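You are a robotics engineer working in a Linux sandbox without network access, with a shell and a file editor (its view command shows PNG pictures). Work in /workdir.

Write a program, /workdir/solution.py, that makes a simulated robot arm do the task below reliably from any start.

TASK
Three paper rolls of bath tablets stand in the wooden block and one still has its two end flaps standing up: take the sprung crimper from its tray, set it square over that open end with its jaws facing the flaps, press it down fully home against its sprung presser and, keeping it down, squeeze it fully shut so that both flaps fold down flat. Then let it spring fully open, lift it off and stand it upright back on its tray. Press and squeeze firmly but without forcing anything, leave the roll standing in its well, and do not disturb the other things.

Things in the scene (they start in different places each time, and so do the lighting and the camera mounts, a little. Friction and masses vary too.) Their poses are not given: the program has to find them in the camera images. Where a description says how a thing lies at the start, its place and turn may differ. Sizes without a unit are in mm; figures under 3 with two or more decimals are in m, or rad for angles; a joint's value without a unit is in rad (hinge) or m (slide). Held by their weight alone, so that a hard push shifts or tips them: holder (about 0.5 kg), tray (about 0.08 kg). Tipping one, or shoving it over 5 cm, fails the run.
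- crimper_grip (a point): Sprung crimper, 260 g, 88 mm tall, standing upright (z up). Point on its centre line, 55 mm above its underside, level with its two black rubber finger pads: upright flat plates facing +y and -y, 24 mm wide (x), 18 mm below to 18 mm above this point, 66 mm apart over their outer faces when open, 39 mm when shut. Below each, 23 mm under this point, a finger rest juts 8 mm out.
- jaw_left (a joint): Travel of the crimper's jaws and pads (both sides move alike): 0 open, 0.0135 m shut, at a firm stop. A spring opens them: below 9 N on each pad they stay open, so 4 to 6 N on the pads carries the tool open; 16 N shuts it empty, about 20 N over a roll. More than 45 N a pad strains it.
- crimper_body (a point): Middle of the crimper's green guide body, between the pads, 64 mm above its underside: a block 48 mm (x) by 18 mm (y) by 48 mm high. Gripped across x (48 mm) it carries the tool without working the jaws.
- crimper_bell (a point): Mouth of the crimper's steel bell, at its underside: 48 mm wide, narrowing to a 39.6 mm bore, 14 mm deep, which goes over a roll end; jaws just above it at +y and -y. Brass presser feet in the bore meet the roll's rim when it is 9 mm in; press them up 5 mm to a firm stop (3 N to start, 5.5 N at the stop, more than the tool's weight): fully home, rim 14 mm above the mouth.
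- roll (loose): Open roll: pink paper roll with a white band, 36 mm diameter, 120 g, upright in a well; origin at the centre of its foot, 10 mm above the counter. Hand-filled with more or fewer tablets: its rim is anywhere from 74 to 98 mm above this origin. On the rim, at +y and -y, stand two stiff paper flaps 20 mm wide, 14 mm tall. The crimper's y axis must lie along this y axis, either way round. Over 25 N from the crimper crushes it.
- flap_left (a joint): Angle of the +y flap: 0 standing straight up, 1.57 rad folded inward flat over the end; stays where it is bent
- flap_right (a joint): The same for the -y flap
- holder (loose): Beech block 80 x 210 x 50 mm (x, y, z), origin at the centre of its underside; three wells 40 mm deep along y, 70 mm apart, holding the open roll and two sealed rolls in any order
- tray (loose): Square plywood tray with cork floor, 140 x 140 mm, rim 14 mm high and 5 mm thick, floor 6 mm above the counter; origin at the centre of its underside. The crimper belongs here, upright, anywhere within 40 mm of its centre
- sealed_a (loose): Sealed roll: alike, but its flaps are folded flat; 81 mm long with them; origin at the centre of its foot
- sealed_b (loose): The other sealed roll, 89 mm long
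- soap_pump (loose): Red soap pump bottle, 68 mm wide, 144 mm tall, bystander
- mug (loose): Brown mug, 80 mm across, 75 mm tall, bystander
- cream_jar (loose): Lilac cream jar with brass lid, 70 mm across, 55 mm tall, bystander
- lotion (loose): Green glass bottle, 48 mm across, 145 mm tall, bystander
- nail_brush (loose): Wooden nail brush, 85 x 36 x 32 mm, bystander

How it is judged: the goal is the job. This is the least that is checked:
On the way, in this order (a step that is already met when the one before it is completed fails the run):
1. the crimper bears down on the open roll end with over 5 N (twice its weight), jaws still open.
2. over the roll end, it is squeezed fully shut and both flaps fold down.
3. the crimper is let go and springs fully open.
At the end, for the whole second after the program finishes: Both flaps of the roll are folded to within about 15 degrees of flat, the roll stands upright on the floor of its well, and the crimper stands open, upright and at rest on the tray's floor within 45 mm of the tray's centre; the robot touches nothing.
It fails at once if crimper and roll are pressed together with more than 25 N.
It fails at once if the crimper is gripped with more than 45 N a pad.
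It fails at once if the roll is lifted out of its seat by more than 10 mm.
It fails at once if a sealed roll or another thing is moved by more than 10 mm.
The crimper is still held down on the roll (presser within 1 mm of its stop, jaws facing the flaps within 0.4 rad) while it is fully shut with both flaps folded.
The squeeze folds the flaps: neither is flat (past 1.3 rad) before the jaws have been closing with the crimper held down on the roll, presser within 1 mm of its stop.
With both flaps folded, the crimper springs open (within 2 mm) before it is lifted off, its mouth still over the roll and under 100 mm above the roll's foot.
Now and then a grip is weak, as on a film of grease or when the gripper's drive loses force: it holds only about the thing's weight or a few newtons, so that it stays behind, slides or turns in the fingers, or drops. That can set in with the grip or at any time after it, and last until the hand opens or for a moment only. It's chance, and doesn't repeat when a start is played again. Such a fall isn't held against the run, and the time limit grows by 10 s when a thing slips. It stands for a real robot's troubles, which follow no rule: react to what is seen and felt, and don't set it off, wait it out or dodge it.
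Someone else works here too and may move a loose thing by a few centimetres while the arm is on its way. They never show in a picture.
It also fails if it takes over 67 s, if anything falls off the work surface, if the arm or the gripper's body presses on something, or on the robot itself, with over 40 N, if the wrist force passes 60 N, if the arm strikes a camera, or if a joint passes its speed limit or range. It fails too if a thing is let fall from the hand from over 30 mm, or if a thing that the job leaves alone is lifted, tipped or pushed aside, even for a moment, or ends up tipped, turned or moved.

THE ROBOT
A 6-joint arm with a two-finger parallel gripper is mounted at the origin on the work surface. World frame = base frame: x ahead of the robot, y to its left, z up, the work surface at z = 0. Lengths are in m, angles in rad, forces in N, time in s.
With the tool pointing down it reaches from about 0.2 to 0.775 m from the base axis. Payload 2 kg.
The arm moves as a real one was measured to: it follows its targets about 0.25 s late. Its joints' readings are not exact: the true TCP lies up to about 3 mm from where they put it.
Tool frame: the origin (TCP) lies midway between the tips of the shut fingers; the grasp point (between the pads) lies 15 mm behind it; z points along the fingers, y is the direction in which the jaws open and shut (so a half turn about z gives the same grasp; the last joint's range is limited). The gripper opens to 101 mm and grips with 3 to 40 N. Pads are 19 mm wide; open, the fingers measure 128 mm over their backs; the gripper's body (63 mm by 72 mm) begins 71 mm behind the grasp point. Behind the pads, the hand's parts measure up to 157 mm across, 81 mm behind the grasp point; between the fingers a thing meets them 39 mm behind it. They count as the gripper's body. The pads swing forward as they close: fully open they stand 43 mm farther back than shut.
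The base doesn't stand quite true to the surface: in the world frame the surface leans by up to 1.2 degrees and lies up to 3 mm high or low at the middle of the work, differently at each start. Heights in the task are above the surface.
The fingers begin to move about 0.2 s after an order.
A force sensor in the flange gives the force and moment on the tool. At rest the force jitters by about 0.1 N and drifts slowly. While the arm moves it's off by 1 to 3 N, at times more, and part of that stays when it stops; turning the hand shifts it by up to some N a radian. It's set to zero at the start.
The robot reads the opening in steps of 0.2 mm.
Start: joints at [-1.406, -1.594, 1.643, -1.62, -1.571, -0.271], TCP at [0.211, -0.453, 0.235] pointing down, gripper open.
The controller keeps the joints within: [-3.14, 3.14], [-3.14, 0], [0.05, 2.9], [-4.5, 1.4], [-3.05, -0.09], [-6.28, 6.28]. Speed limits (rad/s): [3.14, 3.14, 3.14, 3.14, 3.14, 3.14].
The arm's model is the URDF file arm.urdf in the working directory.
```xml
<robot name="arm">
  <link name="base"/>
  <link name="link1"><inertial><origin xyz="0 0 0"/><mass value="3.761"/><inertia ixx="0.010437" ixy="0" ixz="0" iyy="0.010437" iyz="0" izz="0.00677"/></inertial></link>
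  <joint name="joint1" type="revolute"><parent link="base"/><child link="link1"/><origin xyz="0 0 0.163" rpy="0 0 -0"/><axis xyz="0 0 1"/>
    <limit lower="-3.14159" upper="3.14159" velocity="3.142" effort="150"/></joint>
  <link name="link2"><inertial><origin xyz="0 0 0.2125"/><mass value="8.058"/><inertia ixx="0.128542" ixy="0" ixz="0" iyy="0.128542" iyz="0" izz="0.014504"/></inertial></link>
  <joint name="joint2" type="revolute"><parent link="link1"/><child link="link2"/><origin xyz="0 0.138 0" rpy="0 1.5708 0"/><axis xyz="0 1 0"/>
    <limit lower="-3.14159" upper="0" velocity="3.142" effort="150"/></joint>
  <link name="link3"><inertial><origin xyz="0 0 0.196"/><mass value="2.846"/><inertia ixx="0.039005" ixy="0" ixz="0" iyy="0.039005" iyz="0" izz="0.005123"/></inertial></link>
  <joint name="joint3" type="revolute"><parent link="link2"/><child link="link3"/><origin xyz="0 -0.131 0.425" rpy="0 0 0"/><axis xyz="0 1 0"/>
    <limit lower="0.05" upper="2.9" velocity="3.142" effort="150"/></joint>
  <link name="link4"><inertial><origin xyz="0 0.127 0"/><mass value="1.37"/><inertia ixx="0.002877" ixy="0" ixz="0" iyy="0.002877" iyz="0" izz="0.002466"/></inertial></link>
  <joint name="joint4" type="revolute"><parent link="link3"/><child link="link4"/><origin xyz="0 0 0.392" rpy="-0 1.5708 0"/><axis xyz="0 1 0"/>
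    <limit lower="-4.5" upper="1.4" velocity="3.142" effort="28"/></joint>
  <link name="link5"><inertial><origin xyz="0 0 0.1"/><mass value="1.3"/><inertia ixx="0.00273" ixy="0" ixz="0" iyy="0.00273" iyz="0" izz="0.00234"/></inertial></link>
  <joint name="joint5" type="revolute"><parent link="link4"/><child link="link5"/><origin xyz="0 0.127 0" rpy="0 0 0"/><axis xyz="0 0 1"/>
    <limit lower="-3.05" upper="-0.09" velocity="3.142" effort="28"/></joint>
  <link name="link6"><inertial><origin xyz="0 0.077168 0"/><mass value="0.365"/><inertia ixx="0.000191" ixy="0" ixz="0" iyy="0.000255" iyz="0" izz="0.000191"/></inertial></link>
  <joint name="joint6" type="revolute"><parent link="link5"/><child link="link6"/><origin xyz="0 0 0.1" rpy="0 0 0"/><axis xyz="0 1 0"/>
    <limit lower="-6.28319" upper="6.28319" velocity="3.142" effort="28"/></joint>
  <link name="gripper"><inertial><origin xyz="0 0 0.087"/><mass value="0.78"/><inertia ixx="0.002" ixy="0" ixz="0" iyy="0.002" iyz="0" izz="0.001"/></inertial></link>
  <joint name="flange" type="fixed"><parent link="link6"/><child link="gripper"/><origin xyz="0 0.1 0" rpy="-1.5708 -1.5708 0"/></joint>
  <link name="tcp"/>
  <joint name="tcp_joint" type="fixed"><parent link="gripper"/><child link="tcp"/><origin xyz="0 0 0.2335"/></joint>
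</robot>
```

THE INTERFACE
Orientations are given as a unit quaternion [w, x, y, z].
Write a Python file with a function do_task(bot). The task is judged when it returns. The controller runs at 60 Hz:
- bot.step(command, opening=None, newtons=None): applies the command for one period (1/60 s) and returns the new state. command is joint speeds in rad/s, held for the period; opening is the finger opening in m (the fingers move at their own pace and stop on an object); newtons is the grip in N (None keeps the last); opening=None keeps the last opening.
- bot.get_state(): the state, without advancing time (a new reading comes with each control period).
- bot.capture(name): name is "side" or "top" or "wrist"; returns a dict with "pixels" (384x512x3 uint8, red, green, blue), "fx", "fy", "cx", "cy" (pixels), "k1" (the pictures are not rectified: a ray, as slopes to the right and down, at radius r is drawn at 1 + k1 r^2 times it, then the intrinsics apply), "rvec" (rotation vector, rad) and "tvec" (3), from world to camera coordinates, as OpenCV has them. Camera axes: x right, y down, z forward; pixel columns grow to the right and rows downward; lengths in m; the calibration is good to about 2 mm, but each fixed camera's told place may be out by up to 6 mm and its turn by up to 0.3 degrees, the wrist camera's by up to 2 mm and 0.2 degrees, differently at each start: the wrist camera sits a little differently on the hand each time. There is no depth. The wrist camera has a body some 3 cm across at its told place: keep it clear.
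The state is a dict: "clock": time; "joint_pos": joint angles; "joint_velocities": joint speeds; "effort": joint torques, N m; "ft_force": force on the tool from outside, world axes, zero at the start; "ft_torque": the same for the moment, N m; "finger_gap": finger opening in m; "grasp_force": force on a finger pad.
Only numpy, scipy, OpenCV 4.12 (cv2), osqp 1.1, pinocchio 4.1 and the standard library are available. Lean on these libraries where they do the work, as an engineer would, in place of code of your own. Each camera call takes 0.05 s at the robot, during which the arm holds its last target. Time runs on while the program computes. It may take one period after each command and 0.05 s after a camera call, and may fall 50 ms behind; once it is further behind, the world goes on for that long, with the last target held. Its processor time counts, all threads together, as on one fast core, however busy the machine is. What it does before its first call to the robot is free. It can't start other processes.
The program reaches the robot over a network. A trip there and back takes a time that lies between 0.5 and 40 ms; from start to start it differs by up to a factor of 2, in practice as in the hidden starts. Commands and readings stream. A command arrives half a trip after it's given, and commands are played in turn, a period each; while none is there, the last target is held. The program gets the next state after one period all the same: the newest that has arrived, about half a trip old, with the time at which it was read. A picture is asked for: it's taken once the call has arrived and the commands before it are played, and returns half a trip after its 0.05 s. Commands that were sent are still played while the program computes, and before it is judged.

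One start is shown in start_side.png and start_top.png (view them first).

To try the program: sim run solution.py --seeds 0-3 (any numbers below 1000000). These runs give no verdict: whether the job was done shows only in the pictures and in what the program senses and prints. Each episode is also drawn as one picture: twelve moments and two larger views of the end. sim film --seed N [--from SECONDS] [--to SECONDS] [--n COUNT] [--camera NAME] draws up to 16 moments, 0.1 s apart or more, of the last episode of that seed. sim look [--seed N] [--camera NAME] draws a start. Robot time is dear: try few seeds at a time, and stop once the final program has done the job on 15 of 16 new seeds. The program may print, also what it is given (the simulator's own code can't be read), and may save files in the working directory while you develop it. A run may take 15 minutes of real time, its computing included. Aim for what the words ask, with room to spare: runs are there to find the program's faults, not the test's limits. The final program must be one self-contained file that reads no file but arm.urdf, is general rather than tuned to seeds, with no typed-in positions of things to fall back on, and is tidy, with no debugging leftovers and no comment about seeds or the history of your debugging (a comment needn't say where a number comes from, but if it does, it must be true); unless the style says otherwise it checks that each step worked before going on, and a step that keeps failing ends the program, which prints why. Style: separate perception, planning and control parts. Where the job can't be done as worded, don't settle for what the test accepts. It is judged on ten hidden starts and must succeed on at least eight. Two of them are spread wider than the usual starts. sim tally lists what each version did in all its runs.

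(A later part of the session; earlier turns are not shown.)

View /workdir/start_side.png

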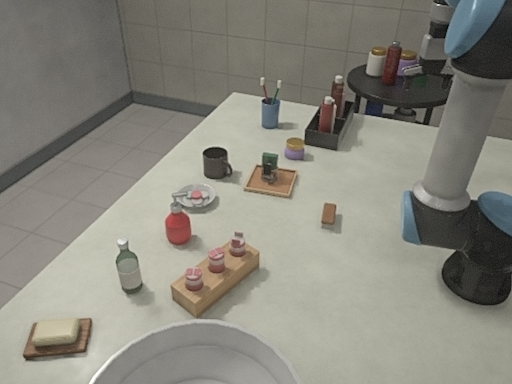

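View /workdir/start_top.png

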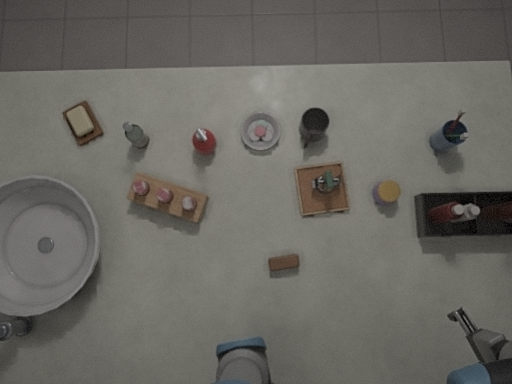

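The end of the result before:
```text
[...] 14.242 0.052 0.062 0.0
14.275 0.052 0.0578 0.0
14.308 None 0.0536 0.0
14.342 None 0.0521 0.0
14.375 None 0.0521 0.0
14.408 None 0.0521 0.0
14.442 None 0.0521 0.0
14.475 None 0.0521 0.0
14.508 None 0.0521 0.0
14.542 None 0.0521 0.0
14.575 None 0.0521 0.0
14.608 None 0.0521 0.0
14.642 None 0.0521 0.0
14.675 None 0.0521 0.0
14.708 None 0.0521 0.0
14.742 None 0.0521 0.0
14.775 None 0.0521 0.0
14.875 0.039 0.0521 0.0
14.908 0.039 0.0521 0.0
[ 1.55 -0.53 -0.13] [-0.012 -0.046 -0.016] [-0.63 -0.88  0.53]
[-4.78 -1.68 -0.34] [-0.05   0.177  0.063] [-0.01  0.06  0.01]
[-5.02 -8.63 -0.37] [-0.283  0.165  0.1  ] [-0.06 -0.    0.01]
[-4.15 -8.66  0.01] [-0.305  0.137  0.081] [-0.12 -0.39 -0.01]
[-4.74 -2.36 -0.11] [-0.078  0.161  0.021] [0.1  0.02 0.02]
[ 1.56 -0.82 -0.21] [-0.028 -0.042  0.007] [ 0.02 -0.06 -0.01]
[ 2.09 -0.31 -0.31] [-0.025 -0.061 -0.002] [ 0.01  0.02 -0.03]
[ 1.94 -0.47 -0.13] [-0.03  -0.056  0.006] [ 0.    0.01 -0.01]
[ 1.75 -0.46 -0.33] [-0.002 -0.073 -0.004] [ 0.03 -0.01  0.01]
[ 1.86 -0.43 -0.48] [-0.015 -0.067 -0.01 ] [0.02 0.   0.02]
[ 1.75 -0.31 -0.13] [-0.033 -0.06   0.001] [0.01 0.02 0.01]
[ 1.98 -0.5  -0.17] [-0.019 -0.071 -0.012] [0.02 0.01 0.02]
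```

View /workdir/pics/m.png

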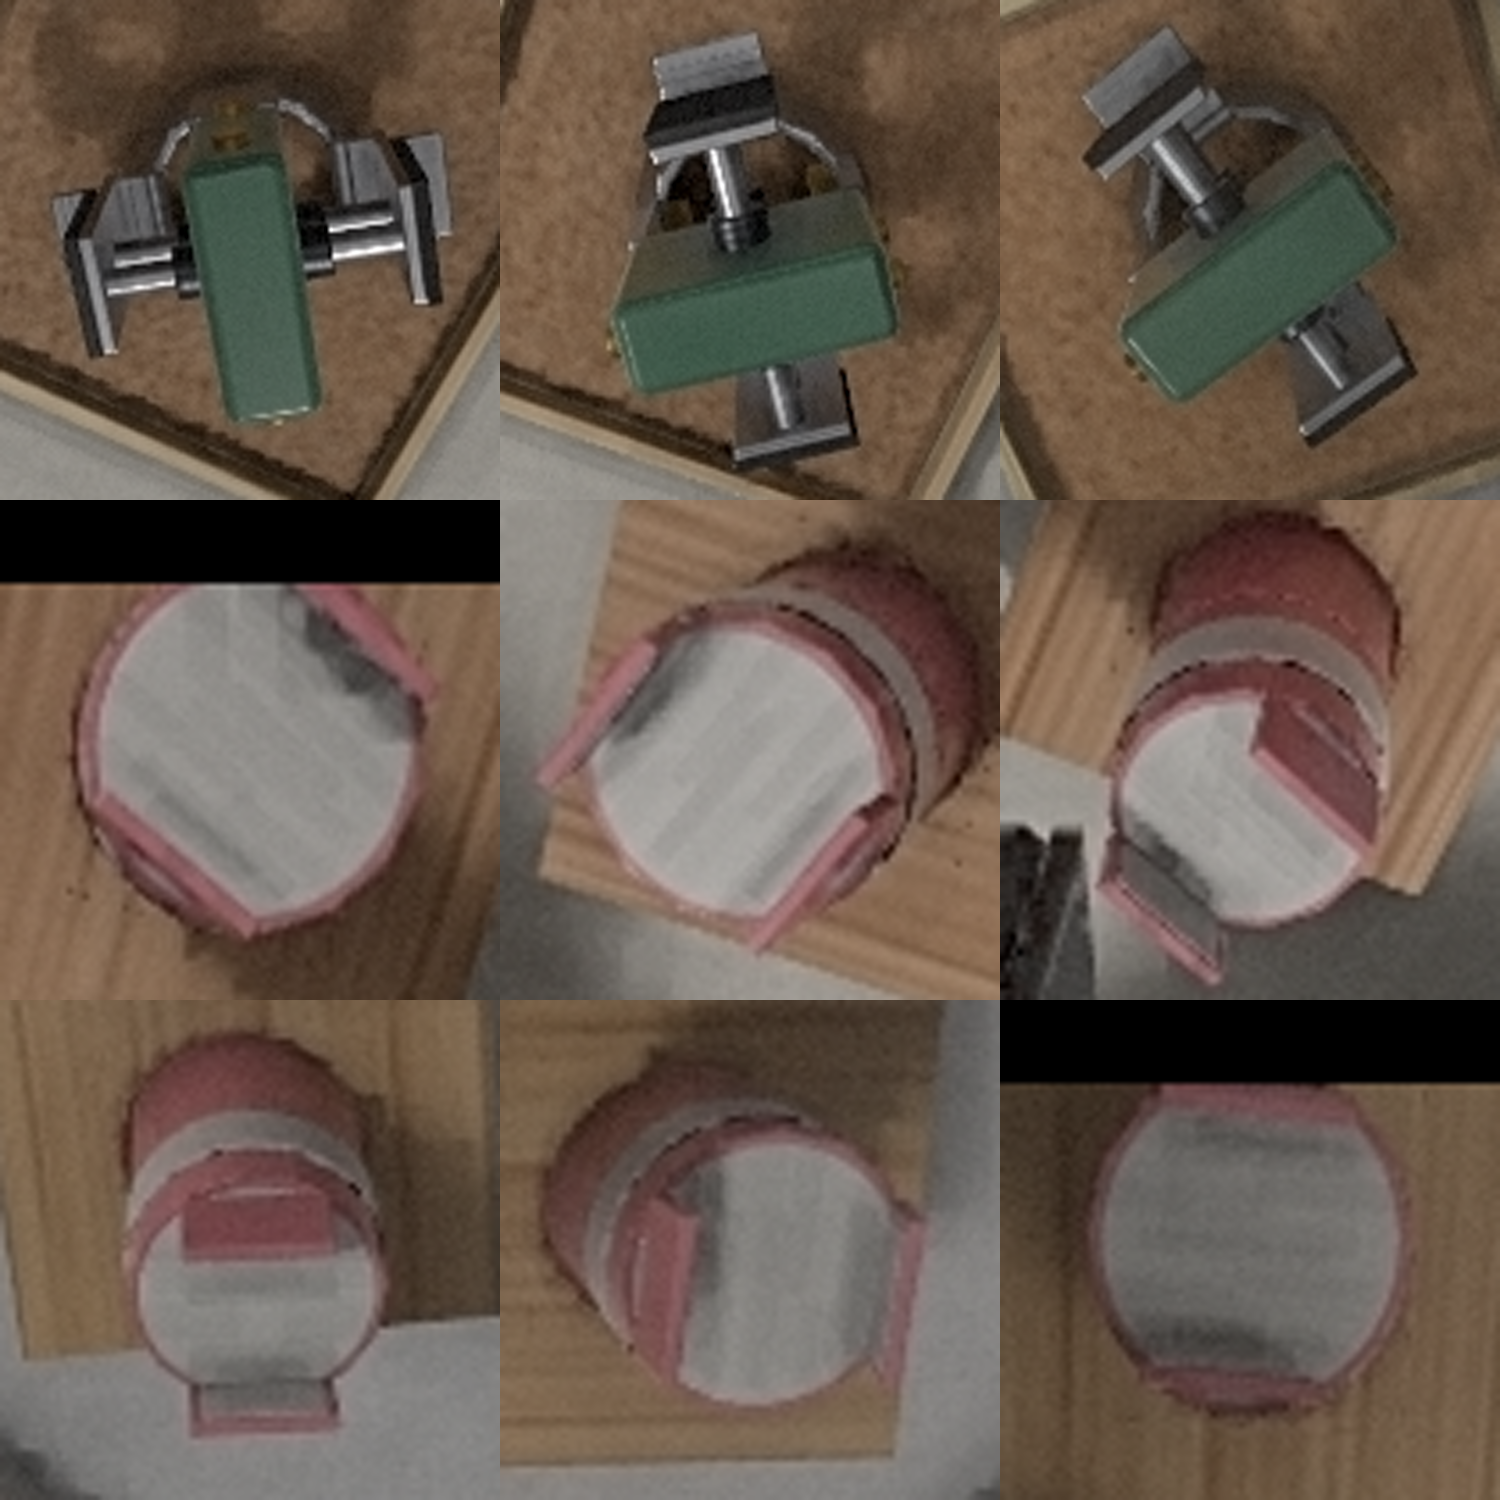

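```bash
cd /workdir; cat > dev/perc.py <<'E'
import cv2, numpy as np, pinocchio as pin
from scipy.ndimage import map_coordinates
from scipy.optimize import least_squares
MM=1e-3
def rot_z(a):
    c,s=np.cos(a),np.sin(a); return np.array([[c,-s,0],[s,c,0],[0,0,1.]])
class View:
    def __init__(s,c):
        s.img=np.asarray(c['pixels']); s.f=np.array([c['fx'],c['fy']]); s.c=np.array([c['cx'],c['cy']]); s.k1=c['k1']
        s.R=cv2.Rodrigues(np.array(c['rvec'],float))[0]; s.t=np.array(c['tvec'],float); s.eye=-s.R.T@s.t
        r,g,b=cv2.split(cv2.GaussianBlur(s.img.astype(np.float32),(0,0),.6))
        t=r+g+b+30
        s.cue=dict(green=(g-r)/t,pink=(r+b-2*g)/t,wood=(g-b)/t)
    def project(s,P):
        p=P@s.R.T+s.t; u=p[...,:2]/p[...,2:]
        return u*(1+s.k1*(u*u).sum(-1,keepdims=True))*s.f+s.c
    def sample(s,cue,P):
        uv=s.project(P); return map_coordinates(s.cue[cue],[uv[...,1],uv[...,0]],order=1,cval=np.nan)
def place(p,pts):
    return pts@(pin.exp3(np.array([p[4],p[5],0.]))@rot_z(p[3])).T+p[:3]
def rect(hx,hy,n,trim):
    P=[];N=[]
    for nx,ny in ((1,0),(-1,0),(0,1),(0,-1)):
        h=hy if nx else hx
        for t in np.arange(-h+trim,h-trim+1e-9,n):
            P.append([nx*hx+abs(ny)*t,ny*hy+abs(nx)*t,0]);N.append([nx,ny,0])
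    return np.array(P),np.array(N,float)
def fit(views,cue,outline,p0,sig,reaches,grow=1e-6,sign=1):
    p=np.r_[p0,0.]; p0=p.copy(); sig=np.r_[sig,grow]
    for reach in reaches:
        obs=[]
        for v in views:
            P,N=outline(p,v)
            s=np.linspace(-reach,reach,25)
            prof=sign*v.sample(cue,place(p,P[:,None]+(s[:,None]+p[6])*N[:,None]))
            d=np.nan_to_num(prof[:,:-2]-prof[:,2:]); k=d[:,1:-1].argmax(1)+1; i=np.arange(len(k))
            a,b,c=d[i,k-1],d[i,k],d[i,k+1]
            ok=(b>a)&(b>c)&np.isfinite(prof).all(1)&(b>.35*np.median(b))
            off=s[k+1]+(s[1]-s[0])*.5*(a-c)/np.minimum(a-2*b+c,-1e-9)+p[6]
            P,N,off=P[ok],N[ok],off[ok]
            Q=P+off[:,None]*N
            uv=v.project(place(p,Q)); t=v.project(place(p,Q+1e-3*np.cross([0,0,1.],N)))-uv
            n=t[:,::-1]*[1,-1]/np.linalg.norm(t,axis=1,keepdims=True)
            obs.append((v,P,N,uv,n))
        def res(x):
            return np.concatenate([((v.project(place(x,P+x[6]*N))-uv)*n).sum(1) for v,P,N,uv,n in obs])
        r=least_squares(lambda x:np.r_[np.arcsinh(res(x)/.5),(x-p0)/sig],p,x_scale=sig,method='lm',max_nfev=60)
        p=r.x
    e=res(p)
    return p,(np.abs(e)<1).sum(),len(e),np.median(np.abs(e)),obs
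def draw(obs,p,r=80,size=500):
    out=[]
    for v,P,N,uv,n in obs:
        c=v.project(p[:3]); k=size/(2*r)
        M=np.array([[k,0,size/2-k*c[0]],[0,k,size/2-k*c[1]]]); im=cv2.warpAffine(v.img[...,::-1].copy(),M,(size,size),flags=cv2.INTER_CUBIC)
        for q in uv: cv2.circle(im,tuple((M@[*q,1]).round().astype(int)),2,(0,255,255),-1)
        for q in v.project(place(p,P+p[6]*N)): cv2.circle(im,tuple((M@[*q,1]).round().astype(int)),1,(255,0,0),-1)
        out.append(im)
    return np.hstack(out)
def ortho(v,cue,c,half,z,res):
    g=np.arange(-half,half+res/2,res); X,Y=np.meshgrid(g+c[0],g+c[1],indexing='ij')
    return v.sample(cue,np.stack([X,Y,np.full_like(X,z)],-1)),g
def match(v,cue,lo,hi,shape,rad,c,half,z,res,angles):
    o,g=ortho(v,cue,c,half+rad,z,res); o=np.nan_to_num(np.clip((o-lo)/(hi-lo),0,1)-.5).astype(np.float32)
    k=np.arange(-round(rad/res),round(rad/res)+1)*res; X,Y=np.meshgrid(k,k,indexing='ij'); best=(-9,)
    for a in angles:
        i,b=shape(X*np.cos(a)+Y*np.sin(a),-X*np.sin(a)+Y*np.cos(a))
        m=cv2.filter2D(o,-1,(i/i.sum()-b/b.sum()).astype(np.float32),borderType=0); u,w=np.unravel_index(m.argmax(),m.shape)
        if m[u,w]>best[0]: best=(m[u,w],np.array([c[0]+g[u],c[1]+g[w],z,a,0,0]))
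    return best
def box(hx,hy,b):
    def f(x,y):
        d=np.maximum(abs(x)-hx,abs(y)-hy); return d<0,(d>0)&(d<b)
    return f
E
cat > dev/t1.py <<'E'
import sys,pickle,time; sys.path.insert(0,'dev'); from perc import *
np.set_printoptions(precision=2,suppress=True,linewidth=150)
U=np.array([1e3,1e3,1e3,57.3,57.3,57.3,1e3]); rows=[]
for k in ('3831','5630'):
    D=pickle.load(open(f'data/p1_{k}.pkl','rb')); V=[View(v[1]) for v in D['v'][:7]]
    def boxo(hx,hy,h):
        def o(p,v):
            P,N=rect(hx,hy,.004,.006); e=rot_z(p[3]).T@(v.eye-p[:3]); P[((e-P)*N).sum(1)>0,2]=-h; return P,N
        return o
    for name,cue,lo,hi,hx,hy,z,res,out,vs,reach,ang in (('crimp','green',0.02,.07,.024,.009,.094,.0015,lambda p,v:rect(.024,.009,.0015,.003),V[:3],(.004,.002,.002),np.pi),
       ('tray','wood',.02,.07,.07,.07,.014,.004,boxo(.07,.07,.014),V[:3],(.008,.004,.003),np.pi/2),('holder','wood',.02,.07,.04,.105,.05,.004,boxo(.04,.105,.05),V[3:6],(.008,.004,.003),np.pi)):
        ps=[]
        for v in vs:
            t=time.time()
            s,p=match(v,cue,lo,hi,box(hx,hy,res*4),np.hypot(hx,hy)+res*4,D['c']['holder' if name=='holder' else 'tray'][1],.06,z,res,np.arange(0,ang,.08))
            sig=[1,1,.005,1]+([1e-5]*2 if name=='crimp' else [.03,.03])
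            p,n,m,e,obs=fit([v],cue,out,p,sig,reach); print(name,round(s,2),p*U,n,m,round(e,2),round(time.time()-t,3))
        p,n,m,e,obs=fit(vs,cue,out,p[:6],sig,reach,.002); print('  all',p*U,n,m,round(e,2))
        rows.append(draw(obs,p,70 if name=='crimp' else 160,400))
cv2.imwrite('pics/m.png',np.vstack(rows))
E
python dev/t1.py
```

View /workdir/pics/m.png

```text
crimp 0.81 [ 380.57 -305.38   87.06  105.11    0.      0.     -0.  ] 44 74 0.88 0.343
crimp 0.85 [ 378.3  -307.93   84.77  104.07    0.     -0.     -0.  ] 73 76 0.26 0.343
crimp 0.85 [ 381.23 -310.42   85.61  103.71   -0.     -0.     -0.  ] 62 76 0.46 0.335
  all [ 381.26 -307.73   93.92  104.36   -0.     -0.     -0.52] 176 227 0.45
tray 0.75 [ 386.07 -308.83    5.26   67.92    0.81    0.41   -0.  ] 131 131 0.14 0.144
tray 0.76 [ 383.47 -312.09    5.41   67.9     0.91    0.63   -0.  ] 129 130 0.14 0.141
tray 0.75 [ 386.19 -315.08    5.89   67.89    1.42   -0.     -0.  ] 128 131 0.16 0.145
  all [ 386.25 -311.97   18.53   67.89    0.97    0.38   -3.07] 386 393 0.18
holder 0.46 [545.58 233.46  56.21 160.07   1.01  -0.11   0.  ] 92 102 0.22 0.311
holder 0.5 [546.81 237.39  56.44 162.13  -3.07   7.21  -0.  ] 92 121 0.32 0.304
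holder 0.5 [544.87 235.27  56.25 160.17   0.21  -1.07   0.  ] 99 112 0.23 0.293
  all [545.48 234.67  59.98 160.06   1.     0.2   -0.63] 264 331 0.4
crimp 0.84 [ 580.66 -199.45   84.68  127.32   -0.      0.     -0.  ] 70 76 0.3 0.379
crimp 0.81 [ 576.89 -200.87   85.09  127.4     0.     -0.     -0.  ] 65 76 0.35 0.394
crimp 0.83 [ 577.68 -204.03   88.03  126.92   -0.     -0.     -0.  ] 61 76 0.35 0.391
  all [ 577.9  -202.26   91.16  125.47   -0.     -0.     -0.03] 73 167 1.21
tray 0.79 [ 566.53 -200.42    4.94   20.69   -0.1     1.46   -0.  ] 131 132 0.16 0.148
tray 0.77 [ 567.91 -200.06    5.16   20.6    -0.11    1.62   -0.  ] 128 128 0.18 0.15
tray 0.75 [ 566.64 -198.82   11.27   19.85   -6.41    0.53   -0.  ] 96 127 0.44 0.19
  all [ 567.03 -199.85    1.79   20.6    -0.37    1.6     0.82] 377 389 0.3
holder 0.52 [439.47  98.42  52.16   1.43   0.44   1.44   0.  ] 106 107 0.22 0.34
holder 0.59 [440.98  99.8   51.82   1.21   1.1    6.47  -0.  ] 117 130 0.29 0.341
holder 0.5 [442.12 100.42  51.02   1.55   0.32   0.92   0.  ] 100 105 0.21 0.33
  all [440.96 100.39  57.24   1.38   0.23   4.01  -1.68] 208 325 0.6
```

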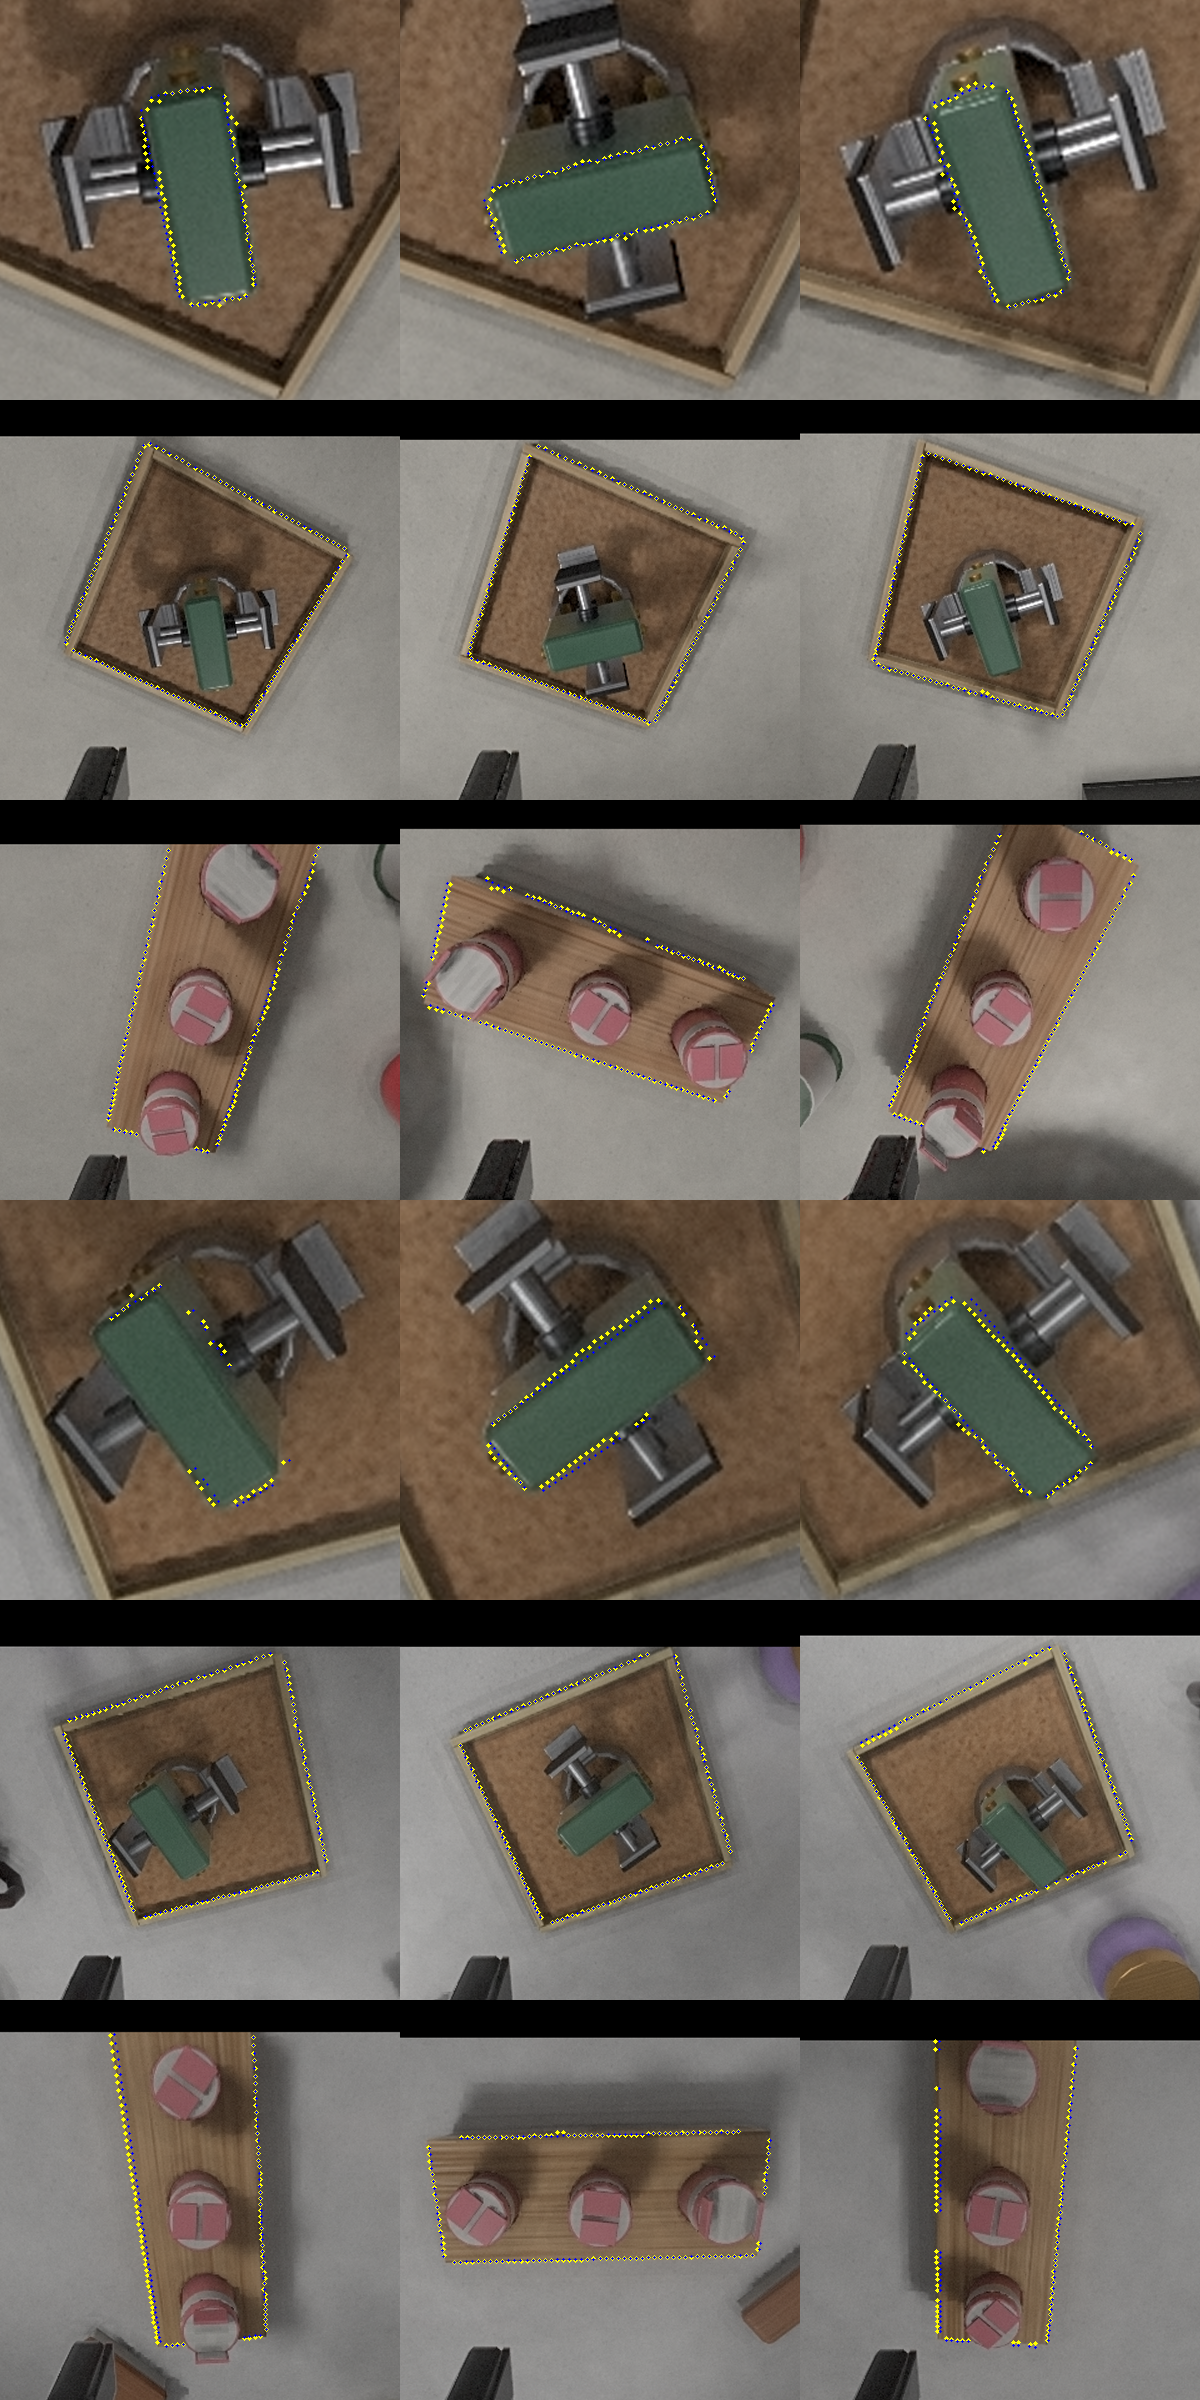

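```bash
cd /workdir; cat > dev/t2.py <<'E'
import sys,pickle,time; sys.path.insert(0,'dev'); from perc import *
for k in ('3831','5630'):
    D=pickle.load(open(f'data/p1_{k}.pkl','rb')); L=D['log']
    t=np.array([l['clock'] for l in L]); q=np.array([l['q'] for l in L]); m=np.array([l['joint_pos'] for l in L])
    tt=np.arange(t[0],t[-1],.002)
    from scipy.signal import lfilter
    for j in (0,1,2,5):
        def r(x):
            u=np.interp(tt-x[0],t,q[:,j])-q[0,j]
            for tau in x[1:]:
                a=np.exp(-.002/tau); u=lfilter([1-a],[1,-a],u)
            return np.interp(t,tt,u)+q[0,j]-m[:,j]
        s=least_squares(r,[.05,.12,.05],bounds=([0,.001,.001],1)); print(k,j,s.x.round(3),np.abs(s.fun).max().round(4))
# radial profile of the open end
D=pickle.load(open('data/p1_5630.pkl','rb'))
for i,(u,v) in ((5,(254,30)),(4,(357,137)),(3,(262,235))):
    im=D['v'][i][1]['pixels'].astype(int)
    print(im[v+8,u+10:u+36].T)
im=D['v'][1][1]['pixels'].astype(int); print(im[110:170:2,262].T)
E
python dev/t2.py
```

```text
3831 0 [0.057 0.124 0.07 ] 0.0001
3831 1 [0.057 0.123 0.071] 0.0003
3831 2 [0.057 0.127 0.067] 0.0003
3831 5 [0.052 0.125 0.074] 0.0002
5630 0 [0.067 0.126 0.067] 0.0002
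5630 1 [0.065 0.122 0.073] 0.0003
5630 2 [0.065 0.127 0.068] 0.0003
5630 5 [0.061 0.125 0.074] 0.0001
[[110 111 110 114 111 111 113 114 119 113 117 122 121 127 137 106 106 107
  103 107 106 108 106 114 107 106]
 [107 109 108 112 109 109 111 112 117 111 115 118 115 116 120  84  80  80
   77  83  83  86  85  92  86  85]
 [104 105 105 108 106 106 107 109 113 107 111 115 112 113 118  81  76  72
   65  67  65  67  65  72  65  64]]
[[138 134 137 139 139 130 122 119 112 114 110 105 105 106 112 124 121 122
  120 128 140 142 135 137 135 134]
 [135 131 135 137 137 129 121 117 110 112 108 103 102 100 101 107  96  93
   92 104 125 133 130 135 134 133]
 [132 128 131 133 134 125 117 114 107 109 106 100  99  98 100 106  97  95
   94 106 125 133 129 133 132 131]]
[[135 135 135 135 135 134 137 137 135 135 143 146 114  91  75  70  70  63
   66  59  68  70  71  64  69  75]
 [134 134 133 133 134 132 136 136 133 131 135 133  97  71  56  54  55  50
   54  47  56  58  59  52  57  64]
 [131 131 130 130 130 129 133 132 130 128 133 131  94  67  50  45  45  40
   43  36  46  48  48  42  47  54]]
[[ 66  59  55  51  54  55  66  70  73  64  69  68  68  64  67  63  63  68
   63  66  61  73  92  99  96  96 105 102 103 106]
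 [ 62  58  60  62  71  75  87  90  93  85  90  89  89  85  88  84  84  89
   84  86  75  75  80  78  73  72  80  77  78  81]
 [ 53  49  51  52  58  62  73  77  80  71  76  75  75  71  73  70  70  75
   70  71  60  59  62  58  52  51  58  55  56  59]]
```

```bash
cd /workdir; cat > solution.py <<'E'
"""Crimp the open paper roll with the sprung crimper and put the crimper back on its tray."""
import cv2
import numpy as np
import pinocchio as pin
from scipy.optimize import least_squares

cv2.setNumThreads(1)

MM = 1e-3
DT = 1 / 60

# Dimensions of the things.
TRAY_HALF, TRAY_RIM, TRAY_FLOOR = 70 * MM, 14 * MM, 6 * MM
HOLDER_HALF, HOLDER_TOP, WELL_PITCH = (40 * MM, 105 * MM), 50 * MM, 70 * MM
RIM_MID, RIM_SPREAD = 96 * MM, 12 * MM          # the open roll's rim above the counter
END_RADIUS = 16.7 * MM                          # the pale disc inside the pink rim
FLAP_Y, FLAP_HALF, FLAP_TALL = 14 * MM, 10 * MM, 14 * MM
BODY_HALF, BODY_TOP = (24 * MM, 9 * MM), 88 * MM
FINGER_REST = 32 * MM
GAP_OPEN, GAP_SHUT = 66 * MM, 39 * MM
PRESSER_TOUCH, PRESSER_TRAVEL = 9 * MM, 5 * MM


class Failure(Exception):
    """A step did not work; the message says why."""


def frame(x=0.0, y=0.0, z=0.0, yaw=0.0):
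    return pin.SE3(pin.rpy.rpyToMatrix(0.0, 0.0, yaw), np.array([x, y, z], float))


def apply(pose, points):
    return points @ pose.rotation.T + pose.translation


def heading(pose):
    return np.arctan2(pose.rotation[1, 0], pose.rotation[0, 0])


# ================================================================== perception

class View:
    """One picture with its calibration and colour cues."""

    def __init__(self, shot):
        self.focal = np.array([shot["fx"], shot["fy"]])
        self.centre = np.array([shot["cx"], shot["cy"]])
        self.k1 = shot["k1"]
        self.from_world = pin.SE3(pin.exp3(np.array(shot["rvec"], float)), np.array(shot["tvec"], float))
        self.eye = self.from_world.inverse().translation
        r, g, b = cv2.split(cv2.GaussianBlur(np.asarray(shot["pixels"], np.float32), (0, 0), 0.6))
        total = r + g + b + 30

        def share(cue, low, high):
            return np.clip((cue / total - low) / (high - low), 0, 1)

        pink = share(r + b - 2 * g, 0.04, 0.10)
        self.cues = {
            # How surely a pixel has a colour, from 0 to 1.
            "green": share(g - r, 0.015, 0.06),
            "pink": pink,
            "wood": share(r - b, 0.06, 0.12) * share(g - b, 0.01, 0.035),
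            "pale": 1 - share(np.abs(r - g), 0.025, 0.055),
            # Linear in the pixel values, so that an edge lies where they fall fastest.
            "cool_edge": g - r,
            "warm_edge": r - b,
        }

    def project(self, points):
        p = apply(self.from_world, points)
        slope = p[..., :2] / p[..., 2:]
        return slope * (1 + self.k1 * (slope ** 2).sum(-1, keepdims=True)) * self.focal + self.centre

    def sample(self, cue, points):
        """The cue at a 2-D array of world points, NaN outside the picture."""
        return cv2.remap(self.cues[cue], self.project(points).astype(np.float32), None,
                         cv2.INTER_LINEAR, borderValue=np.nan)


def level_grid(centre, half, z, step):
    count = np.ceil(np.broadcast_to(half, 2) / step)
    x, y = np.meshgrid(*(c + step * np.arange(-n, n + 1) for c, n in zip(centre, count)), indexing="ij")
    return np.stack([x, y, np.full_like(x, z)], -1)


def local_mean(image, region):
    return cv2.filter2D(image, -1, (region / region.sum()).astype(np.float32), borderType=cv2.BORDER_CONSTANT)


def search_rectangle(view, cue, half_size, centre, reach, z, step):
    """The level rectangle at height z that best stands out in a colour: (pose, contrast)."""
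    border = 4 * step
    radius = np.hypot(*half_size) + border
    grid = level_grid(centre, np.add(reach, radius), z, step)
    image = np.nan_to_num(view.sample(cue, grid) - 0.5)
    patch = level_grid((0, 0), radius, 0, step)
    period = np.pi / 2 if half_size[0] == half_size[1] else np.pi
    best_pose, best = None, -np.inf
    for yaw in np.arange(0, period, 2 * step / radius):
        outside = (np.abs(apply(frame(yaw=-yaw), patch)[..., :2]) - half_size).max(-1)
        inner, outer = outside < 0, (outside > 0) & (outside < border)
        kernel = (inner / inner.sum() - outer / outer.sum()).astype(np.float32)
        _, score, _, (col, row) = cv2.minMaxLoc(cv2.filter2D(image, -1, kernel, borderType=cv2.BORDER_CONSTANT))
        if score > best:
            best_pose, best = frame(*grid[row, col], yaw), score
    return best_pose, best


def rectangle_outline(half_size, z, spacing, trim):
    """Points along a level rectangle's sides, and their outward normals."""
    points, normals = [], []
    for axis in (0, 1):
        length = half_size[1 - axis] - trim
        for side in (-1, 1):
            normal, along = side * np.eye(3)[axis], np.eye(3)[1 - axis]
            for s in np.linspace(-length, length, int(2 * length / spacing) + 1):
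                points.append(half_size[axis] * normal + s * along + [0, 0, z])
                normals.append(normal)
    return np.array(points), np.array(normals)


def tray_outline(eye):
    """The tray's silhouette: its rim, or its foot on a side that faces the camera."""
    points, normals = rectangle_outline((TRAY_HALF, TRAY_HALF), TRAY_RIM, 4 * MM, 6 * MM)
    points[((eye - points) * normals).sum(1) > 0, 2] = 0
    return points, normals


def body_outline(eye):
    return rectangle_outline(BODY_HALF, BODY_TOP, 1.5 * MM, 3 * MM)


def roll_outline(eye):
    """Where pale meets pink on the open end: the flaps' tops, and the rim where no flap hides it."""
    angle = np.linspace(-0.8, 0.8, 19)
    angle = np.r_[angle, angle + np.pi]
    radial = np.c_[np.cos(angle), np.sin(angle), 0 * angle]
    rim = END_RADIUS * radial
    seen = np.ones(len(rim), bool)
    points, normals = [], []
    for side in (-1, 1):
        share = (side * FLAP_Y - rim[:, 1]) / (eye[1] - rim[:, 1])
        crossing = rim + share[:, None] * (eye - rim)
        seen &= ~((share > 0) & (crossing[:, 2] < 1.3 * FLAP_TALL) & (np.abs(crossing[:, 0]) < 1.2 * FLAP_HALF))
        for x in np.linspace(-0.7, 0.7, 11) * FLAP_HALF:
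            points.append([x, side * FLAP_Y, FLAP_TALL])
            normals.append([0, side, 0])
    return np.vstack([rim[seen], points]), np.vstack([radial[seen], normals])


def find_edges(view, pose, outline, cue, reach, not_beyond):
    """Look across each outline point for the cue's steepest fall.

    Returns the points and normals that found one, its pixel, and its normal in the picture.
    """
    points, normals = outline(pose.actInv(view.eye))
    offsets, spacing = np.linspace(-reach, reach, 25, retstep=True)
    rays = points[:, None] + offsets[:, None] * normals[:, None]
    profile = view.sample(cue, apply(pose, rays))
    fall = np.nan_to_num(profile[:, :-2] - profile[:, 2:])
    wanted = fall
    if not_beyond:
        beyond = view.sample(not_beyond, apply(pose, rays[:, 1:-1] + 2 * MM * normals[:, None]))
        wanted = fall * (beyond < 0.5)
    peak = wanted[:, 1:-1].argmax(1) + 1
    before, at, after = (fall[np.arange(len(peak)), peak + i] for i in (-1, 0, 1))
    found = (at > before) & (at > after) & (at > max(0.35 * np.median(at), 0)) & np.isfinite(profile).all(1)
    offset = offsets[peak + 1] + 0.5 * spacing * (before - after) / np.minimum(before - 2 * at + after, -1e-9)
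    edge = (points + offset[:, None] * normals)[found]
    pixel = view.project(apply(pose, edge))
    tangent = view.project(apply(pose, edge + MM * np.cross([0, 0, 1], normals[found]))) - pixel
    across = tangent[:, ::-1] * [1, -1] / np.linalg.norm(tangent, axis=1, keepdims=True)
    return points[found], normals[found], pixel, across, len(points)


def fit_outline(views, guess, outline, cue, reaches, height_sd, lean_sd=1e-5, size_sd=0.1 * MM, not_beyond=None):
    """Refine a pose so that the outline meets its edges in all views: (pose, share of the outline that does)."""
    spread = np.array([0.05, 0.05, height_sd, lean_sd, lean_sd, 1.0, size_sd])

    def pose_of(x):
        x = x * spread
        return guess * pin.SE3(pin.exp3(np.r_[x[3:5], 0]), x[:3]) * frame(yaw=x[5])

    def misses(x):
        pose, growth = pose_of(x), x[6] * size_sd
        return np.concatenate([((view.project(apply(pose, points + growth * normals)) - pixel) * across).sum(1)
                               for view, (points, normals, pixel, across, _) in zip(views, edges)])

    x = np.zeros(7)
    for reach in reaches:
        edges = [find_edges(view, pose_of(x), outline, cue, reach, not_beyond) for view in views]
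        x = least_squares(lambda x: np.r_[np.arcsinh(misses(x) / 0.5), x], x, method="lm",
                          x_scale="jac", ftol=1e-3).x
    return pose_of(x), np.sum(np.abs(misses(x)) < 1.2) / sum(e[-1] for e in edges)


def survey(top):
    """Rough places of the tray and the open roll from the overhead picture."""
    centre, reach = (0.5, 0.0), (0.25, 0.5)
    tray, tray_score = search_rectangle(top, "wood", (TRAY_HALF, TRAY_HALF), centre, reach, TRAY_RIM, 6 * MM)
    holder, holder_score = search_rectangle(top, "wood", HOLDER_HALF, centre, reach, HOLDER_TOP, 6 * MM)
    if min(tray_score, holder_score) < 0.35:
        raise Failure("the overhead camera does not show both the tray and the holder")
    wells = [holder.act(np.array([0, y, 0.0]))[:2] for y in (-WELL_PITCH, 0, WELL_PITCH)]
    paleness = [np.nanmean(top.sample("pale", level_grid(w, 10 * MM, RIM_MID, 2 * MM))) for w in wells]
    return tray.translation[:2], wells[int(np.argmax(paleness))]


def find_tray(view, near):
    """The tray's pose (centre of its underside), leaning with the counter."""
    rim, score = search_rectangle(view, "wood", (TRAY_HALF, TRAY_HALF), near, 0.07, TRAY_RIM, 4 * MM)
    if score < 0.3:
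        raise Failure("the tray is not in sight")
    return refine_tray([view], rim * frame(z=-TRAY_RIM), (10 * MM, 5 * MM, 3 * MM))


def refine_tray(views, guess, reaches):
    tray, support = fit_outline(views, guess, tray_outline, "warm_edge", reaches,
                                height_sd=6 * MM, lean_sd=0.012, not_beyond="wood")
    if support < 0.35:
        raise Failure("the tray's edges are not clear")
    return tray


def stood_on(counter, pose):
    """The same place and heading, but upright with respect to the counter."""
    turn = heading(counter.inverse() * pose)
    return pin.SE3((counter * frame(yaw=turn)).rotation, pose.translation)


def find_crimper(view, tray):
    """The pose (centre of its mouth) of the crimper standing on the tray."""
    z = tray.translation[2] + TRAY_FLOOR + BODY_TOP
    top, score = search_rectangle(view, "green", BODY_HALF, tray.translation[:2], 0.06, z, 2 * MM)
    if score < 0.4:
        raise Failure("the crimper is not standing on its tray")
    return refine_crimper([view], stood_on(tray, top) * frame(z=-BODY_TOP), 0.5 * MM)


def refine_crimper(views, guess, height_sd):
    crimper, support = fit_outline(views, guess, body_outline, "cool_edge", (4 * MM, 2 * MM, 2 * MM),
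                                   height_sd, size_sd=0.3 * MM)
    if support < 0.5:
        raise Failure("the crimper is not where it was expected")
    return crimper


def search_open_end(view, near, reach, z):
    """The best pale disc in a pink ring at height z: (centre, score)."""
    step = 1.5 * MM
    grid = level_grid(near, reach + 25 * MM, z, step)
    radius = np.linalg.norm(level_grid((0, 0), 22 * MM, 0, step), axis=-1)
    pink = cv2.dilate(np.nan_to_num(view.sample("pink", grid)), np.ones((3, 3)))
    pale = np.nan_to_num(view.sample("pale", grid))
    score = local_mean(pale, radius < 13 * MM) ** 2 * local_mean(pink, np.abs(radius - 18 * MM) < step)
    _, best, _, (col, row) = cv2.minMaxLoc(score)
    return grid[row, col], best


def find_roll(view, near, z, counter):
    """The pose of the open roll's end (centre of its rim, flaps along y)."""
    centre, score = search_open_end(view, near, 0.11, z)
    if score < 0.2:
        raise Failure("the open roll is not in sight")
    shifts = level_grid((0, 0), 3 * MM, 0, MM).reshape(-1, 1, 3)
    guess, best = None, -np.inf
    for yaw in np.arange(0, np.pi, 0.1):
        pose = stood_on(counter, frame(*centre, yaw))
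        points, normals = roll_outline(pose.actInv(view.eye))
        inside, outside = (view.sample("cool_edge", apply(pose, points + s * normals) + shifts)
                           for s in (-1.5 * MM, MM))
        contrast = np.nan_to_num(inside - outside).mean(1)
        if contrast.max() > best:
            guess, best = frame(*shifts[contrast.argmax(), 0]) * pose, contrast.max()
    return refine_roll([view], guess, 3 * MM)


def refine_roll(views, guess, height_sd):
    roll, support = fit_outline(views, guess, roll_outline, "cool_edge", (3 * MM, 2 * MM, 2 * MM),
                                height_sd, size_sd=0.3 * MM)
    if support < 0.5:
        raise Failure("the open roll's outline is not clear")
    return roll
E
cat > dev/t3.py <<'E'
import sys,pickle,time,glob; sys.path.insert(0,'.'); import solution as S; from solution import *
sys.path.insert(0,'dev'); from tools import *
rows=[]
for k in ('3831','5630'):
    D=pickle.load(open(f'data/p1_{k}.pkl','rb')); V=[mkview(v[1]) for v in D['v'][:7]]
    t=time.time(); tr,ro=survey(View(D['top'])); print(tr,ro,time.time()-t)
    for v in V[:3]:
        t=time.time(); T=find_tray(v,tr); C=find_crimper(v,T); print(show(T),show(C),time.time()-t)
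    for v in V[3:6]:
        t=time.time()
        try: R=find_roll(v,ro,RIM_MID+(.01 if k=='3831' else 0),T); print('roll',show(R),time.time()-t)
        except Failure as e: print(e)
sheet('pics/m.png',6)
c=D['top']
for f in sorted(glob.glob('data/top_*.png')):
    v=View(dict(c,pixels=cv2.imread(f)[...,::-1])); tr,ro=survey(v); print(f,v.project(np.r_[tr,.014]).round(),v.project(np.r_[ro,.096]).round())
E
cat > dev/tools.py <<'E'
import numpy as np, cv2, solution as S
np.set_printoptions(precision=2,suppress=True,linewidth=170)
def mkview(c):
    v=S.View(c); v.img=np.asarray(c['pixels']); return v
def show(T): return np.r_[T.translation*1e3,np.degrees(S.heading(T)),np.degrees(T.rotation[:2,2])]
TILES=[]
_fit=S.fit_outline
def fit(views,guess,outline,cue,reaches,*a,**k):
    p,sup=_fit(views,guess,outline,cue,reaches,*a,**k)
    for v in views:
        if not hasattr(v,'img'): continue
        P,N,uv,_,_=S.find_edges(v,p,outline,cue,reaches[-1],k.get('not_beyond'))
        M_=v.project(S.apply(p,outline(p.actInv(v.eye))[0])); c=(M_.max(0)+M_.min(0))/2; r=(M_.max(0)-M_.min(0)).max()*.8; size=300; kk=size/(2*r)
        M=np.array([[kk,0,size/2-kk*c[0]],[0,kk,size/2-kk*c[1]]]); im=cv2.warpAffine(v.img[...,::-1].copy(),M,(size,size),flags=cv2.INTER_CUBIC)
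        for q in uv: cv2.circle(im,tuple((M@[*q,1]).round().astype(int)),1,(0,255,255),-1)
        for q in M_: cv2.circle(im,tuple((M@[*q,1]).round().astype(int)),1,(255,0,0),-1)
        cv2.putText(im,'%.2f n%d'%(sup,len(views)),(3,15),0,.5,(255,255,255)); TILES.append(im)
    return p,sup
S.fit_outline=fit
def sheet(f,n,T=None):
    T=list(TILES if T is None else T); T+= [T[0]*0]*(-len(T)%n)
    cv2.imwrite(f,np.vstack([np.hstack(T[i:i+n]) for i in range(0,len(T),n)]))
E
python dev/t3.py
```

View /workdir/pics/m.png

```text
[ 0.39 -0.31] [0.57 0.29] 0.6523785591125488
[ 384.38 -306.4    -0.86   67.83   -0.29   -0.88] [ 381.17 -306.4     5.05  103.73   -0.29   -0.88] 0.359576940536499
[ 383.45 -307.85   -0.72   67.86    0.09   -0.75] [ 380.61 -307.08    5.    103.85    0.09   -0.75] 0.35554981231689453
[ 384.74 -308.83   -0.91   67.9    -0.01   -0.27] [ 381.6  -307.55    5.07  103.68   -0.01   -0.27] 0.3578619956970215
roll [570.14 299.39 104.88 131.37  -0.01  -0.27] 0.07358884811401367
roll [567.12 302.16 105.41 128.12  -0.01  -0.27] 0.07198929786682129
roll [569.37 306.21 103.36 131.87  -0.01  -0.27] 0.07996129989624023
[ 0.56 -0.19] [0.44 0.03] 0.5239136219024658
[ 567.87 -198.77   -0.24   20.65    0.71   -0.14] [ 579.23 -201.92    5.68  127.49    0.71   -0.14] 0.3617513179779053
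[ 565.55 -198.38   -0.15   20.67    0.99    0.21] [ 577.37 -201.18    5.72  127.29    0.99    0.21] 0.37639451026916504
[ 565.   -200.68    0.34   20.6     0.92   -0.25] [ 576.1  -201.37    6.29  127.31    0.92   -0.25] 0.39418530464172363
roll [442.01  26.78  94.83 179.55   0.92  -0.25] 0.0741267204284668
roll [441.17  30.02  93.08  14.55   0.92  -0.25] 0.07385134696960449
roll [444.79  30.05  93.35 178.75   0.92  -0.25] 0.07433462142944336
data/top_0.png [317. 202.] [236. 242.]
data/top_1.png [363. 263.] [143. 191.]
data/top_10.png [329. 185.] [155. 207.]
data/top_11.png [363. 252.] [280. 206.]
data/top_12.png [300. 238.] [204. 180.]
data/top_13.png [315. 208.] [225. 169.]
data/top_14.png [388. 246.] [238. 178.]
data/top_3.png [356. 235.] [253. 210.]
data/top_4.png [308. 215.] [246. 205.]
data/top_5.png [329. 179.] [183. 200.]
data/top_6.png [371. 192.] [230. 203.]
data/top_7.png [345. 239.] [210. 182.]
data/top_8.png [304. 232.] [198. 200.]
data/top_9.png [336. 198.] [220. 251.]
```

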